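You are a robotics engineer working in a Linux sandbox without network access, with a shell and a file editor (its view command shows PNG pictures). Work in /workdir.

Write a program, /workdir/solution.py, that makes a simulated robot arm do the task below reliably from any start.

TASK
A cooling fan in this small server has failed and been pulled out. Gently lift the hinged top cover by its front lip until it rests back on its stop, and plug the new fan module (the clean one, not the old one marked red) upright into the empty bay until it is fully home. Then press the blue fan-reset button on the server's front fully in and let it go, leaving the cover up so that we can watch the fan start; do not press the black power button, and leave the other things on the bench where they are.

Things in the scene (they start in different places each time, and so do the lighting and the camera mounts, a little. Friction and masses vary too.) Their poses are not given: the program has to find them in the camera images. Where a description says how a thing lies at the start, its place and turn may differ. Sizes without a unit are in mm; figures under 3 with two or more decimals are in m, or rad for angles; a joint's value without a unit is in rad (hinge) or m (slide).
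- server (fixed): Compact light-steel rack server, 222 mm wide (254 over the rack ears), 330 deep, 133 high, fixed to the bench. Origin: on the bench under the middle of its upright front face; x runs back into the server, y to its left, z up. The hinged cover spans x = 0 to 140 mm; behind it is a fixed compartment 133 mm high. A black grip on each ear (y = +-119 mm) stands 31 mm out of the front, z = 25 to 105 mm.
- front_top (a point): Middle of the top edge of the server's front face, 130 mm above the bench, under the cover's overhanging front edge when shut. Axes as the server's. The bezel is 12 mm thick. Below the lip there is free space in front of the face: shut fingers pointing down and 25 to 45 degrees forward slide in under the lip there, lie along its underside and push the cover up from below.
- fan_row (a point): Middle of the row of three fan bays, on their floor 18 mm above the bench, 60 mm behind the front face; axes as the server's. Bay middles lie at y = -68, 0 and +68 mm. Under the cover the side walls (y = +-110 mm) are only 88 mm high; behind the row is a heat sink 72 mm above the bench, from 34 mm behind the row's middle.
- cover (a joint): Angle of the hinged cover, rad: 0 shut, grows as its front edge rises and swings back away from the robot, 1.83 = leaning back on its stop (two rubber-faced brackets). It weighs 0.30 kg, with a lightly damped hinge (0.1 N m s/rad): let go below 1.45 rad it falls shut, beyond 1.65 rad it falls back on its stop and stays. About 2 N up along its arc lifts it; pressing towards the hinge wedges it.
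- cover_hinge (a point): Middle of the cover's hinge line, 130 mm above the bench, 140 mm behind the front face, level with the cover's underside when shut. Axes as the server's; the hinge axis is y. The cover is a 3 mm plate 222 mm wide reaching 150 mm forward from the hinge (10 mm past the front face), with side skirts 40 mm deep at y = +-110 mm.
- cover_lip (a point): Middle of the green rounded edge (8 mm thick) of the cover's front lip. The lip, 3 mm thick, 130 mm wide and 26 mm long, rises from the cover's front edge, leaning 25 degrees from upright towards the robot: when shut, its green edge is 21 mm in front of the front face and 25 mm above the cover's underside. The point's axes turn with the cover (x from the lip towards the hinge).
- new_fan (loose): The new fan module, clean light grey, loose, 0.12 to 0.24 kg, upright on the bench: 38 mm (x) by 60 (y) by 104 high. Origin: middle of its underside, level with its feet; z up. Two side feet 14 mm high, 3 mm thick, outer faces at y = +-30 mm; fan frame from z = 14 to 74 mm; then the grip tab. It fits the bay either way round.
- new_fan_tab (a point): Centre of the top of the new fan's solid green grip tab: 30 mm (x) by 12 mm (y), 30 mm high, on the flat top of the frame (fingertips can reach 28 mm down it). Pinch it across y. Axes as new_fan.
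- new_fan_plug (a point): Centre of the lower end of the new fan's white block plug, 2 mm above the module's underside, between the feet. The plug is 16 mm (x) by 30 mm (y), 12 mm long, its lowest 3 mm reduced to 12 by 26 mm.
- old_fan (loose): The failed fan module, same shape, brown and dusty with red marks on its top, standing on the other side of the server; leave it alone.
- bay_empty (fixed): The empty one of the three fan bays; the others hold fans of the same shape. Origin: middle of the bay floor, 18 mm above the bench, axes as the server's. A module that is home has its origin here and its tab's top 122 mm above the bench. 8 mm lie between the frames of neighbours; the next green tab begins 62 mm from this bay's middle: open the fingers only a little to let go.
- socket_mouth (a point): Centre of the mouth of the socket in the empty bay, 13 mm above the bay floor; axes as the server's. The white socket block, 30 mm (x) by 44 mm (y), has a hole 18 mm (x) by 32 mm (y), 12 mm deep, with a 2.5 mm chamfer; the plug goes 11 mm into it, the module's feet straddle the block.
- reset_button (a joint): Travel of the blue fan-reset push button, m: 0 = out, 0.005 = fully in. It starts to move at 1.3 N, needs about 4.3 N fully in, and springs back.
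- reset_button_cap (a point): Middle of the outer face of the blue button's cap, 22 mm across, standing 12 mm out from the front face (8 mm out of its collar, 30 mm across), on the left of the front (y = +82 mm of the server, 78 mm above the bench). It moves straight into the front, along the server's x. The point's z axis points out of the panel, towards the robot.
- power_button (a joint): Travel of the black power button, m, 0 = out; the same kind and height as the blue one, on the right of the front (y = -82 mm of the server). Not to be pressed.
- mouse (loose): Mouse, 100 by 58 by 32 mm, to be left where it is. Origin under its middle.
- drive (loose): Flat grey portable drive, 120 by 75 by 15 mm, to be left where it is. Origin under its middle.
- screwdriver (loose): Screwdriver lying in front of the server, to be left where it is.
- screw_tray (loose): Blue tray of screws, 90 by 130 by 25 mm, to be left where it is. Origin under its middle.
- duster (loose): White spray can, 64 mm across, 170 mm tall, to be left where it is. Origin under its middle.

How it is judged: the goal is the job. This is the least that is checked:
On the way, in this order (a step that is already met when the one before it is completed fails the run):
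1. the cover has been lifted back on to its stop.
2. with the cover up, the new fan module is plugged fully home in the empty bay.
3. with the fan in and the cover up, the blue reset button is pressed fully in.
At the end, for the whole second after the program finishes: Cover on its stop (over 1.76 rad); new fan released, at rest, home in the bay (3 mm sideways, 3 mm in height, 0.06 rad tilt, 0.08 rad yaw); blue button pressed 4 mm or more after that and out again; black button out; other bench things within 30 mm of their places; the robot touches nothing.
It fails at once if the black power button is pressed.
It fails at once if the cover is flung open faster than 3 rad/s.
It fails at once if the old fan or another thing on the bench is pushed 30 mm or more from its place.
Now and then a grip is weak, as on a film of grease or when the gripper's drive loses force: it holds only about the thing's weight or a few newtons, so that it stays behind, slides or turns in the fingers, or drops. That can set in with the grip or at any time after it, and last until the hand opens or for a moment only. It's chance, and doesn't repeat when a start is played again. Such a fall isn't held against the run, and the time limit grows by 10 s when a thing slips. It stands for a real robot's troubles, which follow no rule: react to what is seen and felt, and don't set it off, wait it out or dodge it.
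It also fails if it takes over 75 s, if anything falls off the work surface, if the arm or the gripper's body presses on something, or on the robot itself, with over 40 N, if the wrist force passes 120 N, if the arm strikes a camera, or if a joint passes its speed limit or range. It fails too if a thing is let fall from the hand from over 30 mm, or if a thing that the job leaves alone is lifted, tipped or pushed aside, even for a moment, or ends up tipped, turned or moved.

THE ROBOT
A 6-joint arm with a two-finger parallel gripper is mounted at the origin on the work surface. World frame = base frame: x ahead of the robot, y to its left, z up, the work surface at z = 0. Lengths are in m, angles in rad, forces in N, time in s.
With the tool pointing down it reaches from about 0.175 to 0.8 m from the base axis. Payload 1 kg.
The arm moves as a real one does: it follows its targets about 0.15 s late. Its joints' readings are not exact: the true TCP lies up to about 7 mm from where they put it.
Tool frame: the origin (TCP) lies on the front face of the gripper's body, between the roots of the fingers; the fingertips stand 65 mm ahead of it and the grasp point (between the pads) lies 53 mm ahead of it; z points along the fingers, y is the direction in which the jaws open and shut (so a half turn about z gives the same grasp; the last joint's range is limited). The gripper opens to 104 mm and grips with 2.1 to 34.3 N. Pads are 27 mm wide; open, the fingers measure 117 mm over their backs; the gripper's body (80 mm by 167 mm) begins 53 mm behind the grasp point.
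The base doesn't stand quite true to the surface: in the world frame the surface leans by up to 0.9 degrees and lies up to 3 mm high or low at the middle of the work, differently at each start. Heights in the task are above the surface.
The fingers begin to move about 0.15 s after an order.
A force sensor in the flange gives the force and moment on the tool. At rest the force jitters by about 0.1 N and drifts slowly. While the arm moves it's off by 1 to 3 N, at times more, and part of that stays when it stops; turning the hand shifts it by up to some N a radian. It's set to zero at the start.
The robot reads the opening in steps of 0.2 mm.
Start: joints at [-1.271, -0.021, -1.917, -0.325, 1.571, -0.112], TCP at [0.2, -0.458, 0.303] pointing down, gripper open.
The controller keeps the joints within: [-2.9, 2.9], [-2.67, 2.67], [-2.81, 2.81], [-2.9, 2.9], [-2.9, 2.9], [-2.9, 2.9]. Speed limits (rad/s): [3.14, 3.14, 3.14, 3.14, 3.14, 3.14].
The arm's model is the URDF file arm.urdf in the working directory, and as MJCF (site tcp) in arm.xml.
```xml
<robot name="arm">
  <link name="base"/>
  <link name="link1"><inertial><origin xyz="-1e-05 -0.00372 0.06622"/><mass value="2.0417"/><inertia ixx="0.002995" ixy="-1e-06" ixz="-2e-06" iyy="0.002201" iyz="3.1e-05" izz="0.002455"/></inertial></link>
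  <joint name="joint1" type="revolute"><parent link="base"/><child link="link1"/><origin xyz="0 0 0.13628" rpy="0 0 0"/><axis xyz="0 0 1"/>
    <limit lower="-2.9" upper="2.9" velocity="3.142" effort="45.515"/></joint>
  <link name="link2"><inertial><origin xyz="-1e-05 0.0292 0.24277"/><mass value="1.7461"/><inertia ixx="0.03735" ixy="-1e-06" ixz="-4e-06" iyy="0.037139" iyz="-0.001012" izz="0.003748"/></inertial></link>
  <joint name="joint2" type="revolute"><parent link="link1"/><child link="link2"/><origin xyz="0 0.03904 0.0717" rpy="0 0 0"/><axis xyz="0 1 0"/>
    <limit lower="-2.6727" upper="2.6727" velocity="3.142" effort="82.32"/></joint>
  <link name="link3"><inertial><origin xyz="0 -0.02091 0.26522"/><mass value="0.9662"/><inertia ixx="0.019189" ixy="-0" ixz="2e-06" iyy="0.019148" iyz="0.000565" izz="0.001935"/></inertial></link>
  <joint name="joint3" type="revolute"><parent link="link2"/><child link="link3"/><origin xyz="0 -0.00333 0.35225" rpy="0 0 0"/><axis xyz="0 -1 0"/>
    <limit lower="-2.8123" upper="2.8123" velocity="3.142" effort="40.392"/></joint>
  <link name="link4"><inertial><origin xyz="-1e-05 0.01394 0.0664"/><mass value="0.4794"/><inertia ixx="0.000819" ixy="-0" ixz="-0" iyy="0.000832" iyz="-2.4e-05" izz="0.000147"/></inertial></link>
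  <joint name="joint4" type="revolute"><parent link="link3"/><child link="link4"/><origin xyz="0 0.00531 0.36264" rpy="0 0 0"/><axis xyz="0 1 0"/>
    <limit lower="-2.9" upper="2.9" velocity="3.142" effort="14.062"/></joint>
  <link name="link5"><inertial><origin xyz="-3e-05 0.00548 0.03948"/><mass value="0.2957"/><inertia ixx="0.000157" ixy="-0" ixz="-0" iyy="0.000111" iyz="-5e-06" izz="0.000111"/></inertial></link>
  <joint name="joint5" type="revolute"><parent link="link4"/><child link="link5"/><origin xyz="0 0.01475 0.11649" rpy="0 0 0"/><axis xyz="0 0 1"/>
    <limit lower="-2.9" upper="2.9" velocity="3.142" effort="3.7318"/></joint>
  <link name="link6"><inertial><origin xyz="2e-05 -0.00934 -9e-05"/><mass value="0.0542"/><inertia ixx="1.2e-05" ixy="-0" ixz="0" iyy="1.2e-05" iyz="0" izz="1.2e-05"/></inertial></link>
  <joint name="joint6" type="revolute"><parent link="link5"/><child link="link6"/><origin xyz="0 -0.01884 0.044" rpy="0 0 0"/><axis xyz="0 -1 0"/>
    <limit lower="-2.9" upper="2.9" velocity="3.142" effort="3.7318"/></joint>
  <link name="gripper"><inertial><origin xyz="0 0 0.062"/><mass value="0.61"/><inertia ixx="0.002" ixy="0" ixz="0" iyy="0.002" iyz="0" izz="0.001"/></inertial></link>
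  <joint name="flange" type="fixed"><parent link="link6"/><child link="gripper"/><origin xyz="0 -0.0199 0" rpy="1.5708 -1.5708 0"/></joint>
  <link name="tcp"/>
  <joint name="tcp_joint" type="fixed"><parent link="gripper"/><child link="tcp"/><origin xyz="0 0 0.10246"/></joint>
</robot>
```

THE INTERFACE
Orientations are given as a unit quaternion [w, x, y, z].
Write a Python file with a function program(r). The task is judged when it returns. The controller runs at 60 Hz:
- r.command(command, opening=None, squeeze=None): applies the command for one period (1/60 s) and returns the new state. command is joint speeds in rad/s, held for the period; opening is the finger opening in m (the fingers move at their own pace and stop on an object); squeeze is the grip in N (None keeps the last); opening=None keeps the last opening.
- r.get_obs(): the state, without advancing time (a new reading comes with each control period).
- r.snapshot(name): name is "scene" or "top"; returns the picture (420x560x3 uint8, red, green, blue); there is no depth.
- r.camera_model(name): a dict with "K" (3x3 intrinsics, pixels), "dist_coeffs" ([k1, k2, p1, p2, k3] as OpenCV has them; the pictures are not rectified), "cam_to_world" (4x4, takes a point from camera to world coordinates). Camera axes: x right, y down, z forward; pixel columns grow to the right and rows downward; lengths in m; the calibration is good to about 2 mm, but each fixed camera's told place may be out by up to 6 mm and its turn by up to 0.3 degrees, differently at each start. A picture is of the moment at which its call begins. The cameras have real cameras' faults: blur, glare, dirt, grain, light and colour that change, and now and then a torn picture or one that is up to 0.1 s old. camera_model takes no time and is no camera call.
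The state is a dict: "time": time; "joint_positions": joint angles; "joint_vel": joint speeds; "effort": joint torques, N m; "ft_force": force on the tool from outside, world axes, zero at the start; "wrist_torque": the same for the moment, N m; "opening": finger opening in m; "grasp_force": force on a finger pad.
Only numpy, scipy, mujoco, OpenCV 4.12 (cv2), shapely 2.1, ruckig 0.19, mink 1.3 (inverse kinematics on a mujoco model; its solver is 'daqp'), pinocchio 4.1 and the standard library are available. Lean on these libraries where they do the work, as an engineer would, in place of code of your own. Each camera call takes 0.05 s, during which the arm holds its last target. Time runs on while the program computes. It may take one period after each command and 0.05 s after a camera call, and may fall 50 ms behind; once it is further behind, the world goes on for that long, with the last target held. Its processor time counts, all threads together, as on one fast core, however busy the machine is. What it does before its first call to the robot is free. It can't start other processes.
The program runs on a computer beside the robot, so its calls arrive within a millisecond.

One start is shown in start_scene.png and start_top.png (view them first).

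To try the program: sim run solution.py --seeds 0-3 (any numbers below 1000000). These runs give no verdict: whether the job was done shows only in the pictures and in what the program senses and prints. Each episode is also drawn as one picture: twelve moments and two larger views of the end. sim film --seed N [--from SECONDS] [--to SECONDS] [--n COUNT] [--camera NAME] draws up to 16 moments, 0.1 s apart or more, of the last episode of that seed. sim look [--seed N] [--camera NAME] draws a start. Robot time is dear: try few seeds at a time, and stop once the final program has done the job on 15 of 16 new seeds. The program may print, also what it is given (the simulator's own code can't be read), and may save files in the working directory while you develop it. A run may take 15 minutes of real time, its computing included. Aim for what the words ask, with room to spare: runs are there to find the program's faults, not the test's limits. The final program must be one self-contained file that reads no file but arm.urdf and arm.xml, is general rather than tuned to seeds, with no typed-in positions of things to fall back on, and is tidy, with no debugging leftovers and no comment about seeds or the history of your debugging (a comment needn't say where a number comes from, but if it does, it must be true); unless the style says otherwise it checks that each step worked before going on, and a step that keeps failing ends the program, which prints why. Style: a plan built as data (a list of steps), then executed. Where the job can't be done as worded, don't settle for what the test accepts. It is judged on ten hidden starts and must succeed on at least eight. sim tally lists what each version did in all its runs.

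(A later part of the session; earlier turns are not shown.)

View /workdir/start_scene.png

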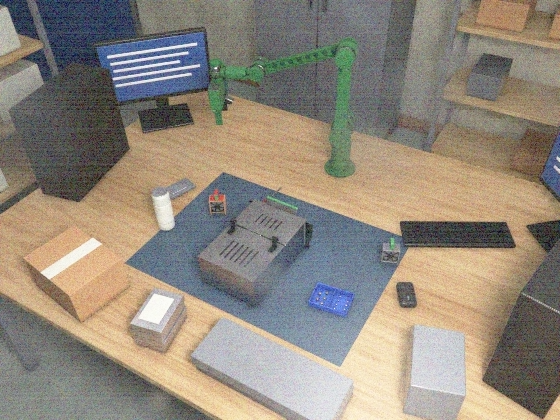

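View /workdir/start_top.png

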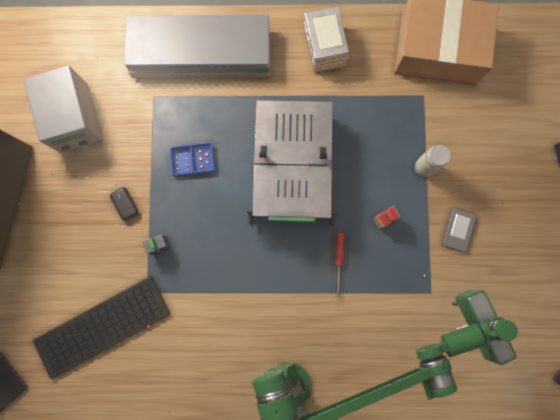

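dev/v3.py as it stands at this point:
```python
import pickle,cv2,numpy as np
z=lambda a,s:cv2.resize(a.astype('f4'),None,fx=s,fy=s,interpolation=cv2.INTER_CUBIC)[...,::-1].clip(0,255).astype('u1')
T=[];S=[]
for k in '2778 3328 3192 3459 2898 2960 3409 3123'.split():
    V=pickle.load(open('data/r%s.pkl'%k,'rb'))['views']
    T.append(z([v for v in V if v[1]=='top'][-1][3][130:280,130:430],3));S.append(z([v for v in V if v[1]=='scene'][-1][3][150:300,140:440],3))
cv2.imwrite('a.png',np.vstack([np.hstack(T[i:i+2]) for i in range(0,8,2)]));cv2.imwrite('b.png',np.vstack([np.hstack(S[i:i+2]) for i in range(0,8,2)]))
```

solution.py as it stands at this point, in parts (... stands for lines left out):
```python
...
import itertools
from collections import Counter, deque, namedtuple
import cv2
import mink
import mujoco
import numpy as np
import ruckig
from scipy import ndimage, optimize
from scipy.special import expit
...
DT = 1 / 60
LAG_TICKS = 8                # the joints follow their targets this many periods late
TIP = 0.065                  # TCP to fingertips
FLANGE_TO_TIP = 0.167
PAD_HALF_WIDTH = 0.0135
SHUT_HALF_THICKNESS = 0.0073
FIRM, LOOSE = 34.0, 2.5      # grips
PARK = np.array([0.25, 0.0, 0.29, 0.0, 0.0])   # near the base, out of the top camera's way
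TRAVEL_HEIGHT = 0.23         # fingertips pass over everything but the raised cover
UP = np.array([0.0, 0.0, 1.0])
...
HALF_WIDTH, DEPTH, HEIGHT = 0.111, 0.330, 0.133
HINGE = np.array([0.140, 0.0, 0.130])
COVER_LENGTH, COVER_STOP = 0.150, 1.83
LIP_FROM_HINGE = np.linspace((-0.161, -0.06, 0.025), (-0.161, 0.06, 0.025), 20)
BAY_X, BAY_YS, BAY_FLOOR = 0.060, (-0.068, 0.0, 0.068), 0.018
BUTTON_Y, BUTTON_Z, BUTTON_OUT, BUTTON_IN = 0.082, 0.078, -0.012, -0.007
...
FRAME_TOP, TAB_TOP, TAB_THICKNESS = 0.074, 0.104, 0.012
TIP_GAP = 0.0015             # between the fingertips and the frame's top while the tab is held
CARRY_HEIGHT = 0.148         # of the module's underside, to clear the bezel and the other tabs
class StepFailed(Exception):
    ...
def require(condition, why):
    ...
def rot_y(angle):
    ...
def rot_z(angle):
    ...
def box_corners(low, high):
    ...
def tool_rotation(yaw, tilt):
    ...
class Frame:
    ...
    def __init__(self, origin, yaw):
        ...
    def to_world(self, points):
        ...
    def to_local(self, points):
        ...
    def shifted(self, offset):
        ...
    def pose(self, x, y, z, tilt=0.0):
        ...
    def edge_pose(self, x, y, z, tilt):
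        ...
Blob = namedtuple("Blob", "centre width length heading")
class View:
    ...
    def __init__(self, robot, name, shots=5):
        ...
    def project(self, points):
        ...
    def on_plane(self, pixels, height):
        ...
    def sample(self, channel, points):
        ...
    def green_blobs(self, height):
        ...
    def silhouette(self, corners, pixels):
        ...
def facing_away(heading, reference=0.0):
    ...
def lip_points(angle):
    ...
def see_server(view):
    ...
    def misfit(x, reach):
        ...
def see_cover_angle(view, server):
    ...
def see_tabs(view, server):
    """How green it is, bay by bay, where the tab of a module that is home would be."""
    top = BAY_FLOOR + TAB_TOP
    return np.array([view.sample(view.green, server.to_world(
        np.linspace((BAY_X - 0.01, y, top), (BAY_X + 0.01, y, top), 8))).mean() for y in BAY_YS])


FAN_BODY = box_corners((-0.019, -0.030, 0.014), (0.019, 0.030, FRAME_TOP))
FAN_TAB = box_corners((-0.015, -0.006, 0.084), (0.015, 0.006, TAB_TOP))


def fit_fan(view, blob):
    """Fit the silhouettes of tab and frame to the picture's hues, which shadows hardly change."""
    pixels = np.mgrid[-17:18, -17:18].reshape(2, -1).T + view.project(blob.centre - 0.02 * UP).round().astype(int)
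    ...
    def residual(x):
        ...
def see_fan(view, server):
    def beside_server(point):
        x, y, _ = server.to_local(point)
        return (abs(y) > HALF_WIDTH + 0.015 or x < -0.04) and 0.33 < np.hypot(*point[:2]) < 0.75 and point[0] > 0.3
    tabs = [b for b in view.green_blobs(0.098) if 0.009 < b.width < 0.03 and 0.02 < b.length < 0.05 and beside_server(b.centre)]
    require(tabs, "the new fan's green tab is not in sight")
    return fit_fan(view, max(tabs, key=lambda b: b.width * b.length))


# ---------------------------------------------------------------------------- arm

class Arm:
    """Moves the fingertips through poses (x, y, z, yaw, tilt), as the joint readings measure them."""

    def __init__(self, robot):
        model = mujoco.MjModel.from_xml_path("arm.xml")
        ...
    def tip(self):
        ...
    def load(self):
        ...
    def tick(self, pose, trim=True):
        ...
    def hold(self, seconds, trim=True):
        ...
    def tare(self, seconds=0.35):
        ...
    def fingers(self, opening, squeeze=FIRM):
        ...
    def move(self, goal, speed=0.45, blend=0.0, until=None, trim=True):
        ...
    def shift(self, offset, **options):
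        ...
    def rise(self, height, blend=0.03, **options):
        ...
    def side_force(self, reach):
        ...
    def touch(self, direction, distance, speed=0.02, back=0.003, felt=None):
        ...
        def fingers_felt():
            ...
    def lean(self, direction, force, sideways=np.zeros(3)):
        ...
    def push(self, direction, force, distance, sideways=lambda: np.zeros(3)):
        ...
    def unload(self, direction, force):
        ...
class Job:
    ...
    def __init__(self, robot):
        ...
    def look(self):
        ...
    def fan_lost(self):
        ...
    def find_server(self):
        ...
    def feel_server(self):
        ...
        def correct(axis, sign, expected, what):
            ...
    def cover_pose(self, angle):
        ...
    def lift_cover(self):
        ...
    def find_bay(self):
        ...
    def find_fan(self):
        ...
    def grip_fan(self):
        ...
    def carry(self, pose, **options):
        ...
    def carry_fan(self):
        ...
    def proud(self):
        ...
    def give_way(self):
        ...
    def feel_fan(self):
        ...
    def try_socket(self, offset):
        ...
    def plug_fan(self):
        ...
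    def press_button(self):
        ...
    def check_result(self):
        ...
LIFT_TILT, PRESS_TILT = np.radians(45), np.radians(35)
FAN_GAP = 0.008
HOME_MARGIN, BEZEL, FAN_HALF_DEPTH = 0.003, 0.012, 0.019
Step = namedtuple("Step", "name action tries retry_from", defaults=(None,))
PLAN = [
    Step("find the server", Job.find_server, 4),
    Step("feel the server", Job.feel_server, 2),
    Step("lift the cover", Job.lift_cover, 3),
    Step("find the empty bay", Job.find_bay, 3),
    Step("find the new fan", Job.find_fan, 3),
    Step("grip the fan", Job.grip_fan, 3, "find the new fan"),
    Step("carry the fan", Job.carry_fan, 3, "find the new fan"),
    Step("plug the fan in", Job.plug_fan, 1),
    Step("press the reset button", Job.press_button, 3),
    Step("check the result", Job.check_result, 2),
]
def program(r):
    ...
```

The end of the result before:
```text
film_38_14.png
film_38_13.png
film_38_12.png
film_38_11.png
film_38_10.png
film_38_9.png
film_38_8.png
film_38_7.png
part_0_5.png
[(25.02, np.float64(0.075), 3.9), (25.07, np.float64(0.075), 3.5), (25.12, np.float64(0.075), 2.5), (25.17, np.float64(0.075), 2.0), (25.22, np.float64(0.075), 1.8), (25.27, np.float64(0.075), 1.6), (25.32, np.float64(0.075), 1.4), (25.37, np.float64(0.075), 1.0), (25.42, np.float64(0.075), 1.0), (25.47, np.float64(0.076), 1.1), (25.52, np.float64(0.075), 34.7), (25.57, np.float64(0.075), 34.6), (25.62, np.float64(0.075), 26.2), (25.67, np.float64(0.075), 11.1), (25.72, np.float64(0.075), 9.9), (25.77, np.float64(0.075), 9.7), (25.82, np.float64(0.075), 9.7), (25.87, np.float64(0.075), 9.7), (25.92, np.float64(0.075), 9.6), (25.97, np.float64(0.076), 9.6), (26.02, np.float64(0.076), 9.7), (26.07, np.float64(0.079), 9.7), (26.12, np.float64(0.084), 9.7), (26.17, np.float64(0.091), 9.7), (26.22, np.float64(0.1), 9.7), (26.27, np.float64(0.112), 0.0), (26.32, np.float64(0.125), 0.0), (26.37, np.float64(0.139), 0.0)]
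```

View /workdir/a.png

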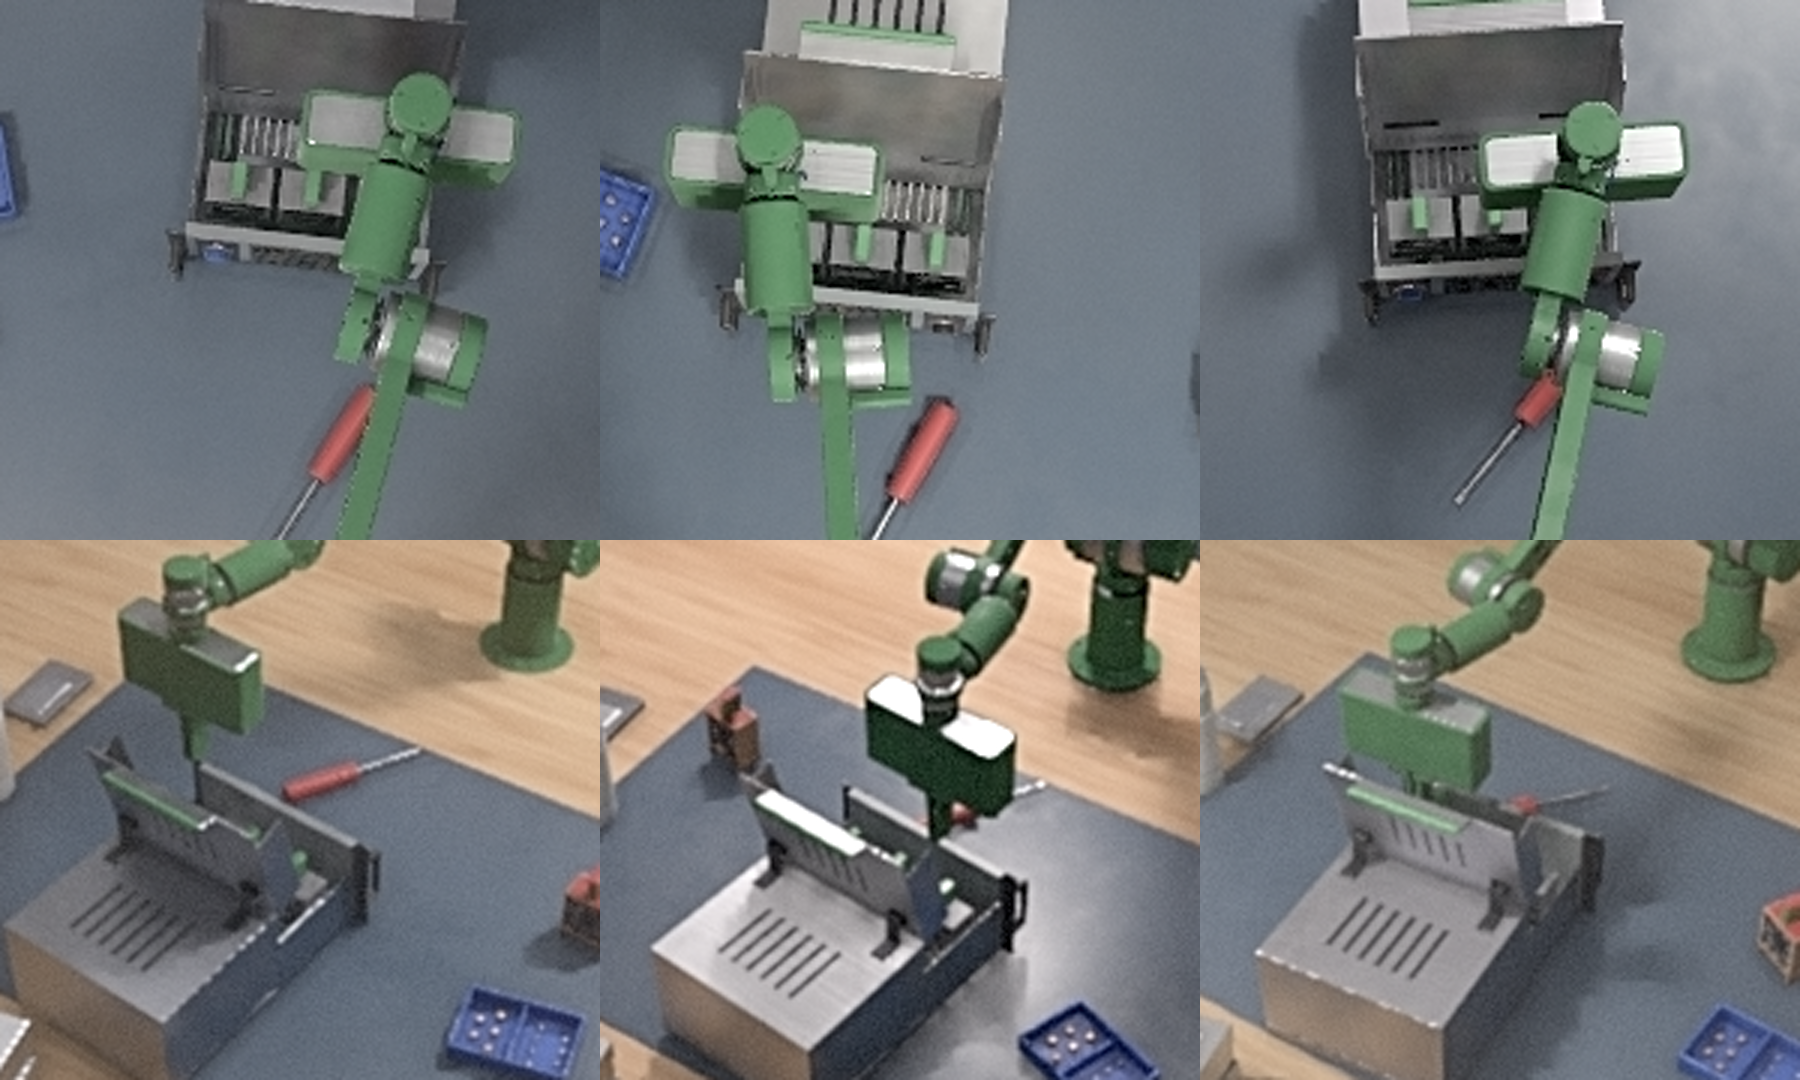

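```bash
cd /workdir; cat > dev/grab2.py <<'E'
import numpy as np, pickle
def program(r):
    m=r.camera_model('top')
    pickle.dump((m,[r.snapshot('top') for i in range(5)]),open('/workdir/data/s%d.pkl'%(m['cam_to_world'][0][3]*1e6),'wb'))
E
sim run dev/grab2.py --seeds 100-139 | tail -1
python - <<'E'
s=open('solution.py').read()
def rep(a,b,new):
    global s
    i=s.index(a);j=s.index(b,i);s=s[:i]+new+s[j:]
rep('FAN_BODY = ','# ---------------------------------------------------------------------------- arm','''def resting(turn, grip_height, centre_height, visible_tab):
    """Corners of the fan's frame and tab in one way of resting, about the point under the grip."""
    boxes = (box_corners((-0.019, -0.030, 0.010), (0.019, 0.030, FRAME_TOP)),
             box_corners((-0.015, -0.006, TAB_TOP - visible_tab), (0.015, 0.006, TAB_TOP)))
    return [(box - grip_height * UP) @ turn.T + centre_height * UP for box in boxes]


# A fan that lies has its tab pointing along its frame's x. Of a standing tab the foot is in shade.
Rest = namedtuple("Rest", "body tab tab_height tab_width")
UPRIGHT = Rest(*resting(np.eye(3), 0.094, 0.094, 0.02), 0.098, TAB_THICKNESS)
ON_FACE = Rest(*resting(rot_y(np.pi / 2), 0.094, 0.019, 0.03), 0.019, TAB_THICKNESS)
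ON_SIDE = Rest(*resting(rot_y(np.pi / 2) @ rot_z(np.pi / 2), 0.094, 0.030, 0.03), 0.030, 0.030)


def fit_fan(view, blob):
    """Fit the silhouettes of tab and frame to the picture's hues, which shadows hardly change.

    Returns the way of resting that fits best, and the frame under the grip.
    """
    centre = view.project(blob.centre)
    pixels = np.mgrid[-34:35, -34:35].reshape(2, -1).T + centre.round().astype(int)
    pixels = np.clip(pixels, 0, np.array(view.green.shape[::-1]) - 1)
    hue = view.image[pixels[:, 1], pixels[:, 0]]
    hue = 100 * (hue - hue.mean(1, keepdims=True)) / (hue.sum(1, keepdims=True) + 30)
    hue -= np.median(hue, axis=0)

    def residual(x, rest):
        frame = Frame((x[0], x[1], 0), x[2])
        tab = view.silhouette(frame.to_world(rest.tab), pixels)
        layers = np.c_[tab, view.silhouette(frame.to_world(rest.body), pixels) * (1 - tab)]
        return np.linalg.norm(layers @ np.linalg.lstsq(layers, hue, rcond=None)[0] - hue, axis=1)

    fits = []
    for rest in (UPRIGHT, ON_FACE, ON_SIDE):
        place = view.on_plane(centre, rest.tab_height)[0, :2]
        start = min((np.r_[place, yaw] for yaw in np.arange(-np.pi, np.pi, np.pi / 12)),
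                    key=lambda x: np.log1p((residual(x, rest) / 3) ** 2).sum())
        fit = optimize.least_squares(residual, start, args=(rest,), x_scale=[0.003, 0.003, 0.1],
                                     loss="cauchy", f_scale=3, max_nfev=15, ftol=1e-4)
        fits.append((fit.cost, rest, Frame((*fit.x[:2], 0), fit.x[2])))
    print([round(f[0]) for f in fits])
    return min(fits, key=lambda fit: fit[0])[1:]


def see_loose_tab(view, server, bay_y):
    """The green patch that is the new fan's tab: on the bench, or fallen into its bay."""
    def in_place(blob):
        x, y, _ = server.to_local(blob.centre)
        if over_server(server, blob.centre):
            return 0.01 < x < 0.11 and abs(y - bay_y) < 0.04
        return blob.centre[0] > PARK[0] + 0.06 and np.hypot(*blob.centre[:2]) < 0.75

    tabs = [blob for blob in view.green_blobs(UPRIGHT.tab_height)
            if blob.width > 0.008 and 0.018 < blob.length < 0.055 and in_place(blob)]
    require(tabs, "the new fan's green tab is nowhere within reach")
    return max(tabs, key=lambda blob: blob.width * blob.length)


def over_server(server, point):
    x, y, _ = server.to_local(point)
    return 0 < x < DEPTH and abs(y) < HALF_WIDTH


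''')
open('solution.py','w').write(s)
E
cat > dev/tv.py <<'E'
import sys;sys.path.insert(0,'.')
from solution import *
import pickle,glob,time
np.set_printoptions(precision=4,suppress=True)
class Fake:
    def __init__(s,m,ims):s.m=m;s.it=itertools.cycle(ims)
    def camera_model(s,n):return s.m
    def snapshot(s,n):return next(s.it)
T=[]
def go(v,srv,by,name):
    t=time.time();b=see_loose_tab(v,srv,by);print(name,end=' ');rest,f=fit_fan(v,b)
    k=[r is rest for r in(UPRIGHT,ON_FACE,ON_SIDE)].index(True)
    print('    ',k,np.r_[srv.origin[:2],srv.yaw],f.origin[:2],round(f.yaw,2),srv.to_local(f.origin)[:2],'blob %.3f %.3f'%(b.width,b.length),'%.2fs'%(time.time()-t))
    u=v.project(b.centre)[0].round().astype(int);o=cv2.resize(v.image[u[1]-60:u[1]+30,u[0]-45:u[0]+45+10],None,fx=2.4,fy=2.4,interpolation=cv2.INTER_CUBIC)
    Ls=[f.to_world(rest.body),f.to_world(rest.tab)]
    if k==0:Ls.append(f.to_world(box_corners((-.04,-.0835,.14),(.04,.0835,.141))))
    for B in Ls:
        p=((v.project(B)-u+[45,60])*2.4+.7).round().astype(np.int32);cv2.polylines(o,[cv2.convexHull(p)],True,(255,0,0))
    T.append(o)
for fn in sorted(glob.glob('data/s*.pkl')):
    v=View(Fake(*pickle.load(open(fn,'rb'))),'top');go(v,see_server(v),0,fn)
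for k in '2778 3328 3192 3459 2898 2960 3409 3123'.split():
    d=pickle.load(open('data/drop1/r%s.pkl'%k,'rb'));w=[v for v in d['views'] if v[1]=='top'][-1]
    v=View(Fake(w[2],[w[3].astype('f4')]),'top');srv=Frame(d['seen'][:3],d['seen'][3]);g=see_tabs(v,srv);print(g,see_cover_angle(v,srv));go(v,srv,BAY_YS[np.argmin(g)],k)
cv2.imwrite('a.png',np.vstack([np.hstack(T[i:i+8]) for i in range(0,48,8)])[...,::-1].clip(0,255).astype('u1'))
E
OMP_NUM_THREADS=1 python dev/tv.py
```

View /workdir/a.png

```text
40 run
data/s281596.pkl [19004, 20027, 20136]
     0 [ 0.5193 -0.0176 -0.0026] [ 0.541 -0.344] 0.12 [ 0.0226 -0.3263] blob 0.018 0.031 0.15s
data/s284365.pkl [12875, 13450, 9875]
     2 [ 0.5433 -0.0699  0.0184] [ 0.5576 -0.405 ] 0.98 [ 0.0081 -0.3353] blob 0.016 0.031 0.18s
data/s284374.pkl [19134, 14670, 16303]
     1 [0.5557 0.0551 0.0002] [0.5541 0.4076] -1.58 [-0.0015  0.3525] blob 0.017 0.033 0.23s
data/s284590.pkl [568, 2117, 2012]
     0 [ 0.517   0.0059 -0.014 ] [ 0.4098 -0.2834] 2.9 [-0.1032 -0.2907] blob 0.019 0.032 0.20s
data/s288950.pkl [20613, 15808, 15430]
     2 [ 0.5059 -0.0281  0.0294] [0.4443 0.4422] -0.32 [-0.0478  0.4719] blob 0.018 0.033 0.22s
data/s291874.pkl [13196, 8977, 9314]
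     1 [ 0.4921 -0.0435 -0.0759] [0.4685 0.416 ] -1.4 [-0.0583  0.4564] blob 0.009 0.027 0.20s
data/s293225.pkl [1065, 1741, 1804]
     0 [ 0.5477 -0.0192 -0.0697] [0.3822 0.2925] 0.28 [-0.1869  0.2994] blob 0.014 0.029 0.16s
data/s293664.pkl [12214, 13705, 13607]
     0 [0.5442 0.0559 0.0933] [ 0.4052 -0.3419] 0.05 [-0.1755 -0.3831] blob 0.021 0.032 0.18s
data/s297854.pkl [15461, 16093, 16207]
     0 [ 0.5438 -0.0325 -0.038 ] [ 0.4798 -0.355 ] -2.94 [-0.0518 -0.3247] blob 0.015 0.029 0.16s
data/s298764.pkl [19852, 14511, 14843]
     1 [0.561  0.0413 0.0079] [ 0.4492 -0.4365] 0.36 [-0.1156 -0.4769] blob 0.016 0.032 0.22s
data/s299395.pkl [732, 1588, 1682]
     0 [ 0.5306 -0.0409 -0.0371] [ 0.377  -0.2493] -2.97 [-0.1457 -0.2139] blob 0.016 0.031 0.19s
data/s300193.pkl [1524, 2398, 2453]
     0 [0.538  0.0217 0.1179] [0.4558 0.2847] -3.16 [-0.0507  0.2709] blob 0.015 0.031 0.15s
data/s301390.pkl [16272, 11452, 12439]
     1 [ 0.5695 -0.0368 -0.05  ] [ 0.5278 -0.434 ] 2.37 [-0.0218 -0.3988] blob 0.012 0.026 0.20s
data/s301942.pkl [12120, 9379, 10870]
     1 [0.4899 0.0421 0.0878] [0.5872 0.3321] -2.91 [0.1223 0.2804] blob 0.018 0.034 0.21s
data/s302359.pkl [23714, 19778, 20946]
     1 [ 0.52    0.0319 -0.0698] [0.423  0.4297] -2.1 [-0.1245  0.3901] blob 0.014 0.029 0.14s
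data/s302649.pkl [1744, 2332, 2552]
     0 [0.5028 0.0033 0.0774] [ 0.4969 -0.2269] -0.32 [-0.0237 -0.229 ] blob 0.016 0.031 0.17s
data/s303601.pkl [688, 2108, 2200]
     0 [ 0.5122 -0.022   0.0567] [ 0.4646 -0.2764] 2.82 [-0.0619 -0.2513] blob 0.016 0.034 0.20s
data/s303670.pkl [8073, 9544, 9444]
     0 [ 0.5388 -0.0135 -0.086 ] [0.4158 0.322 ] -0.19 [-0.1514  0.3237] blob 0.018 0.033 0.17s
data/s303738.pkl [15639, 15740, 11506]
     2 [ 0.5475 -0.0816 -0.0244] [ 0.4197 -0.4356] 0.11 [-0.1191 -0.357 ] blob 0.017 0.034 0.23s
data/s306798.pkl [639, 1876, 2072]
     0 [ 0.4869 -0.0232  0.0157] [0.3927 0.288 ] 0.36 [-0.0893  0.3126] blob 0.017 0.032 0.17s
data/s308581.pkl [17760, 12769, 13030]
     1 [ 0.5434 -0.0195  0.0128] [0.4599 0.4087] -1.4 [-0.078   0.4291] blob 0.014 0.030 0.21s
data/s308706.pkl [5844, 6514, 6567]
     0 [ 0.5399 -0.0625  0.0968] [ 0.4408 -0.3231] -0.14 [-0.1238 -0.2499] blob 0.016 0.030 0.16s
data/s308819.pkl [3050, 4816, 4699]
     0 [0.511  0.0033 0.0246] [0.5373 0.2475] -2.84 [0.0323 0.2434] blob 0.015 0.032 0.20s
data/s309463.pkl [16012, 17058, 17198]
     0 [ 0.5552  0.0499 -0.0006] [ 0.5123 -0.338 ] 0.32 [-0.0427 -0.3879] blob 0.024 0.035 0.16s
data/s310655.pkl [630, 1576, 1506]
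     0 [ 0.5069 -0.0082  0.0613] [ 0.4428 -0.2542] -0.03 [-0.079  -0.2416] blob 0.014 0.031 0.20s
data/s313923.pkl [21959, 16666, 15898]
     2 [0.5366 0.0174 0.1088] [0.4777 0.4393] -0.21 [-0.0127  0.4258] blob 0.015 0.029 0.21s
data/s316916.pkl [894, 1833, 1937]
     0 [0.5431 0.0096 0.0506] [0.467 0.268] 0.13 [-0.063   0.2619] blob 0.016 0.031 0.17s
data/s319347.pkl [5906, 7542, 7489]
     0 [ 0.5149 -0.0039 -0.0379] [0.5012 0.267 ] -3.01 [-0.024   0.2702] blob 0.020 0.034 0.18s
data/s320437.pkl [9522, 10049, 10158]
     0 [ 0.5625 -0.0466 -0.07  ] [0.4733 0.3356] -0.32 [-0.1157  0.375 ] blob 0.018 0.031 0.16s
data/s324000.pkl [1105, 1793, 1822]
     0 [0.5323 0.0114 0.104 ] [0.4341 0.2341] -3.05 [-0.0746  0.2317] blob 0.013 0.029 0.19s
data/s324795.pkl [1035, 1716, 1847]
     0 [ 0.5552 -0.022  -0.0866] [ 0.4289 -0.2986] 0.11 [-0.1019 -0.2865] blob 0.018 0.032 0.19s
data/s327956.pkl [1598, 2933, 2902]
     0 [ 0.5428 -0.0698  0.0384] [0.4856 0.2908] -0.26 [-0.0433  0.3625] blob 0.019 0.033 0.17s
data/s330419.pkl [3125, 3879, 3929]
     0 [ 0.5688 -0.0416  0.07  ] [0.5019 0.2981] 2.97 [-0.043   0.3436] blob 0.020 0.032 0.15s
data/s332802.pkl [15545, 16532, 16768]
     0 [ 0.5165  0.0256 -0.1112] [0.4655 0.3393] -2.61 [-0.0854  0.3061] blob 0.017 0.034 0.15s
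data/s333596.pkl [2172, 3094, 3093]
     0 [ 0.4926 -0.0175  0.0332] [ 0.4998 -0.3032] -2.98 [-0.0023 -0.2858] blob 0.016 0.032 0.19s
data/s336915.pkl [12188, 13199, 13279]
     0 [ 0.4726 -0.0357 -0.0297] [ 0.4388 -0.3322] 0.24 [-0.025  -0.2974] blob 0.017 0.029 0.16s
data/s337253.pkl [31183, 25687, 26231]
     1 [ 0.5385 -0.004  -0.0866] [0.4702 0.456 ] -0.61 [-0.1078  0.4523] blob 0.014 0.028 0.20s
data/s342635.pkl [539, 1570, 1693]
     0 [ 0.5216 -0.0435 -0.0159] [ 0.4735 -0.2906] 0.62 [-0.0441 -0.2479] blob 0.018 0.033 0.21s
data/s346228.pkl [20609, 16931, 15362]
     2 [ 0.4896  0.0445 -0.1   ] [0.4519 0.44  ] -0.13 [-0.077   0.3899] blob 0.016 0.032 0.21s
data/s357764.pkl [11145, 13070, 13050]
     0 [0.5788 0.0709 0.0565] [0.5256 0.3229] 0.28 [-0.039   0.2546] blob 0.019 0.033 0.15s
[0.311  0.0011 0.3001] 1.819999999999999
2778 [7944, 8728, 8774]
     0 [ 0.5569  0.0491 -0.0633] [0.4471 0.3243] 2.57 [-0.1269  0.2677] blob 0.021 0.033 0.19s
[-0.0026  0.3109  0.3133] 1.839999999999999
3328 [13558, 12648, 13236]
     1 [ 0.5483 -0.003   0.0667] [ 0.5719 -0.3551] -1.31 [ 0.0001 -0.3529] blob 0.017 0.028 0.18s
[0.3227 0.0222 0.3154] 1.849999999999999
3192 [9197, 7771, 8543]
     1 [ 0.5151 -0.0773  0.0631] [0.603  0.2075] 0.06 [0.1057 0.2787] blob 0.014 0.028 0.19s
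[-0.033   0.2872  0.2633] 1.849999999999999
3459 [1069, 2177, 2124]
     0 [ 0.5727 -0.0357 -0.0875] [ 0.5025 -0.2402] 0.59 [-0.052  -0.2099] blob 0.018 0.030 0.16s
[0.2624 0.2722 0.0282] 1.829999999999999
2898 [9725, 10313, 10326]
     0 [ 0.5354  0.0335 -0.1097] [0.5058 0.3263] -0.24 [-0.0615  0.2877] blob 0.019 0.032 0.14s
[0.0054 0.3203 0.2978] 1.829999999999999
2960 [14992, 15821, 15913]
     0 [ 0.5245  0.0848 -0.0781] [0.4629 0.3534] -2.68 [-0.0823  0.2629] blob 0.019 0.033 0.15s
[ 0.2873 -0.0038  0.2639] 1.849999999999999
3409 [14123, 13972, 13180]
     2 [ 0.5726  0.0311 -0.0615] [ 0.6161 -0.3563] -1.29 [ 0.0672 -0.384 ] blob 0.022 0.029 0.14s
[-0.0253  0.2905  0.3035] 1.829999999999999
3123 [5693, 6206, 6295]
     0 [ 0.5489 -0.021   0.0881] [ 0.4399 -0.3209] -2.85 [-0.135  -0.2892] blob 0.019 0.032 0.16s
```

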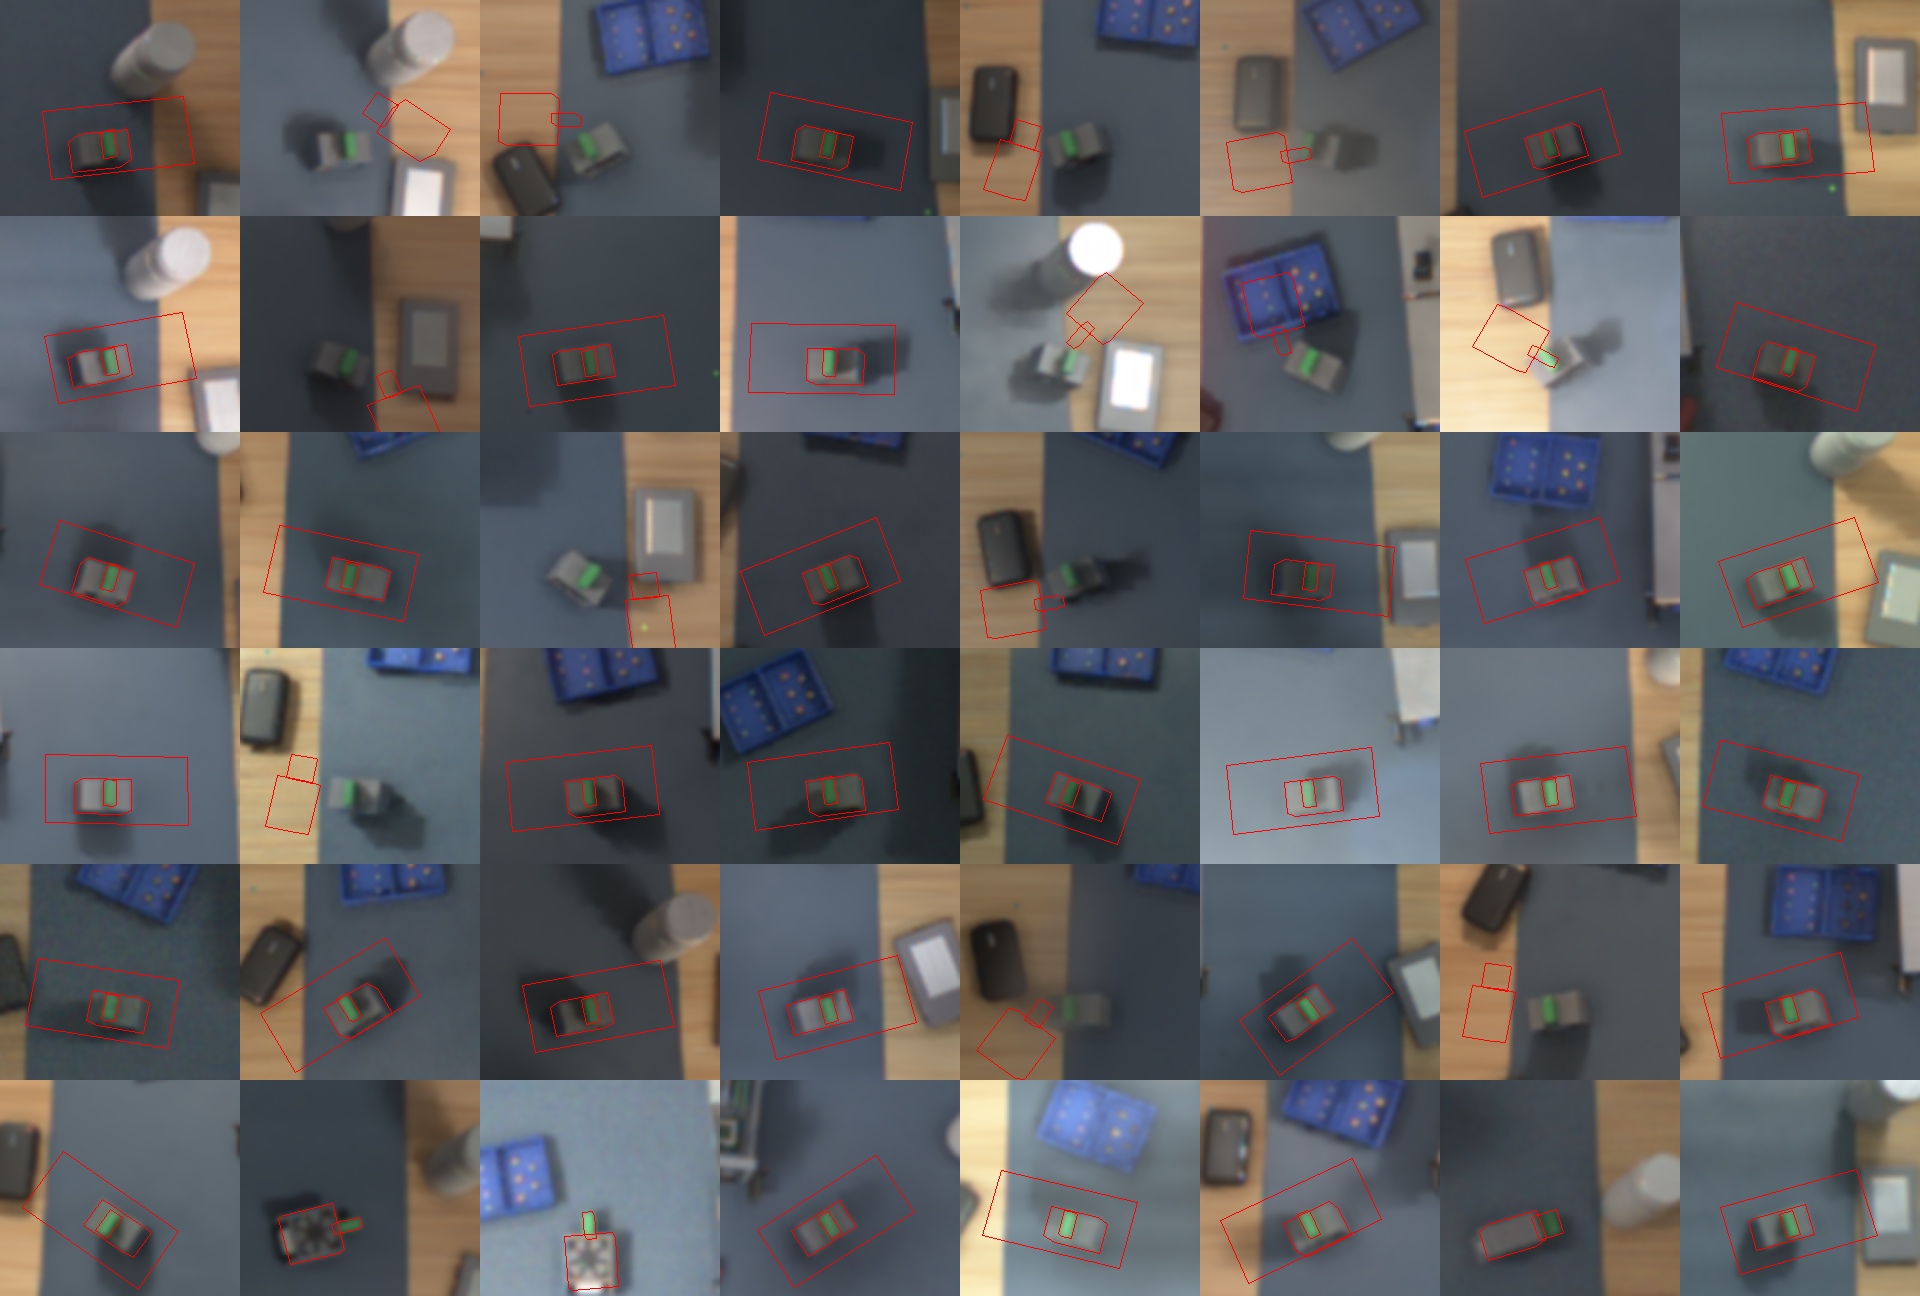

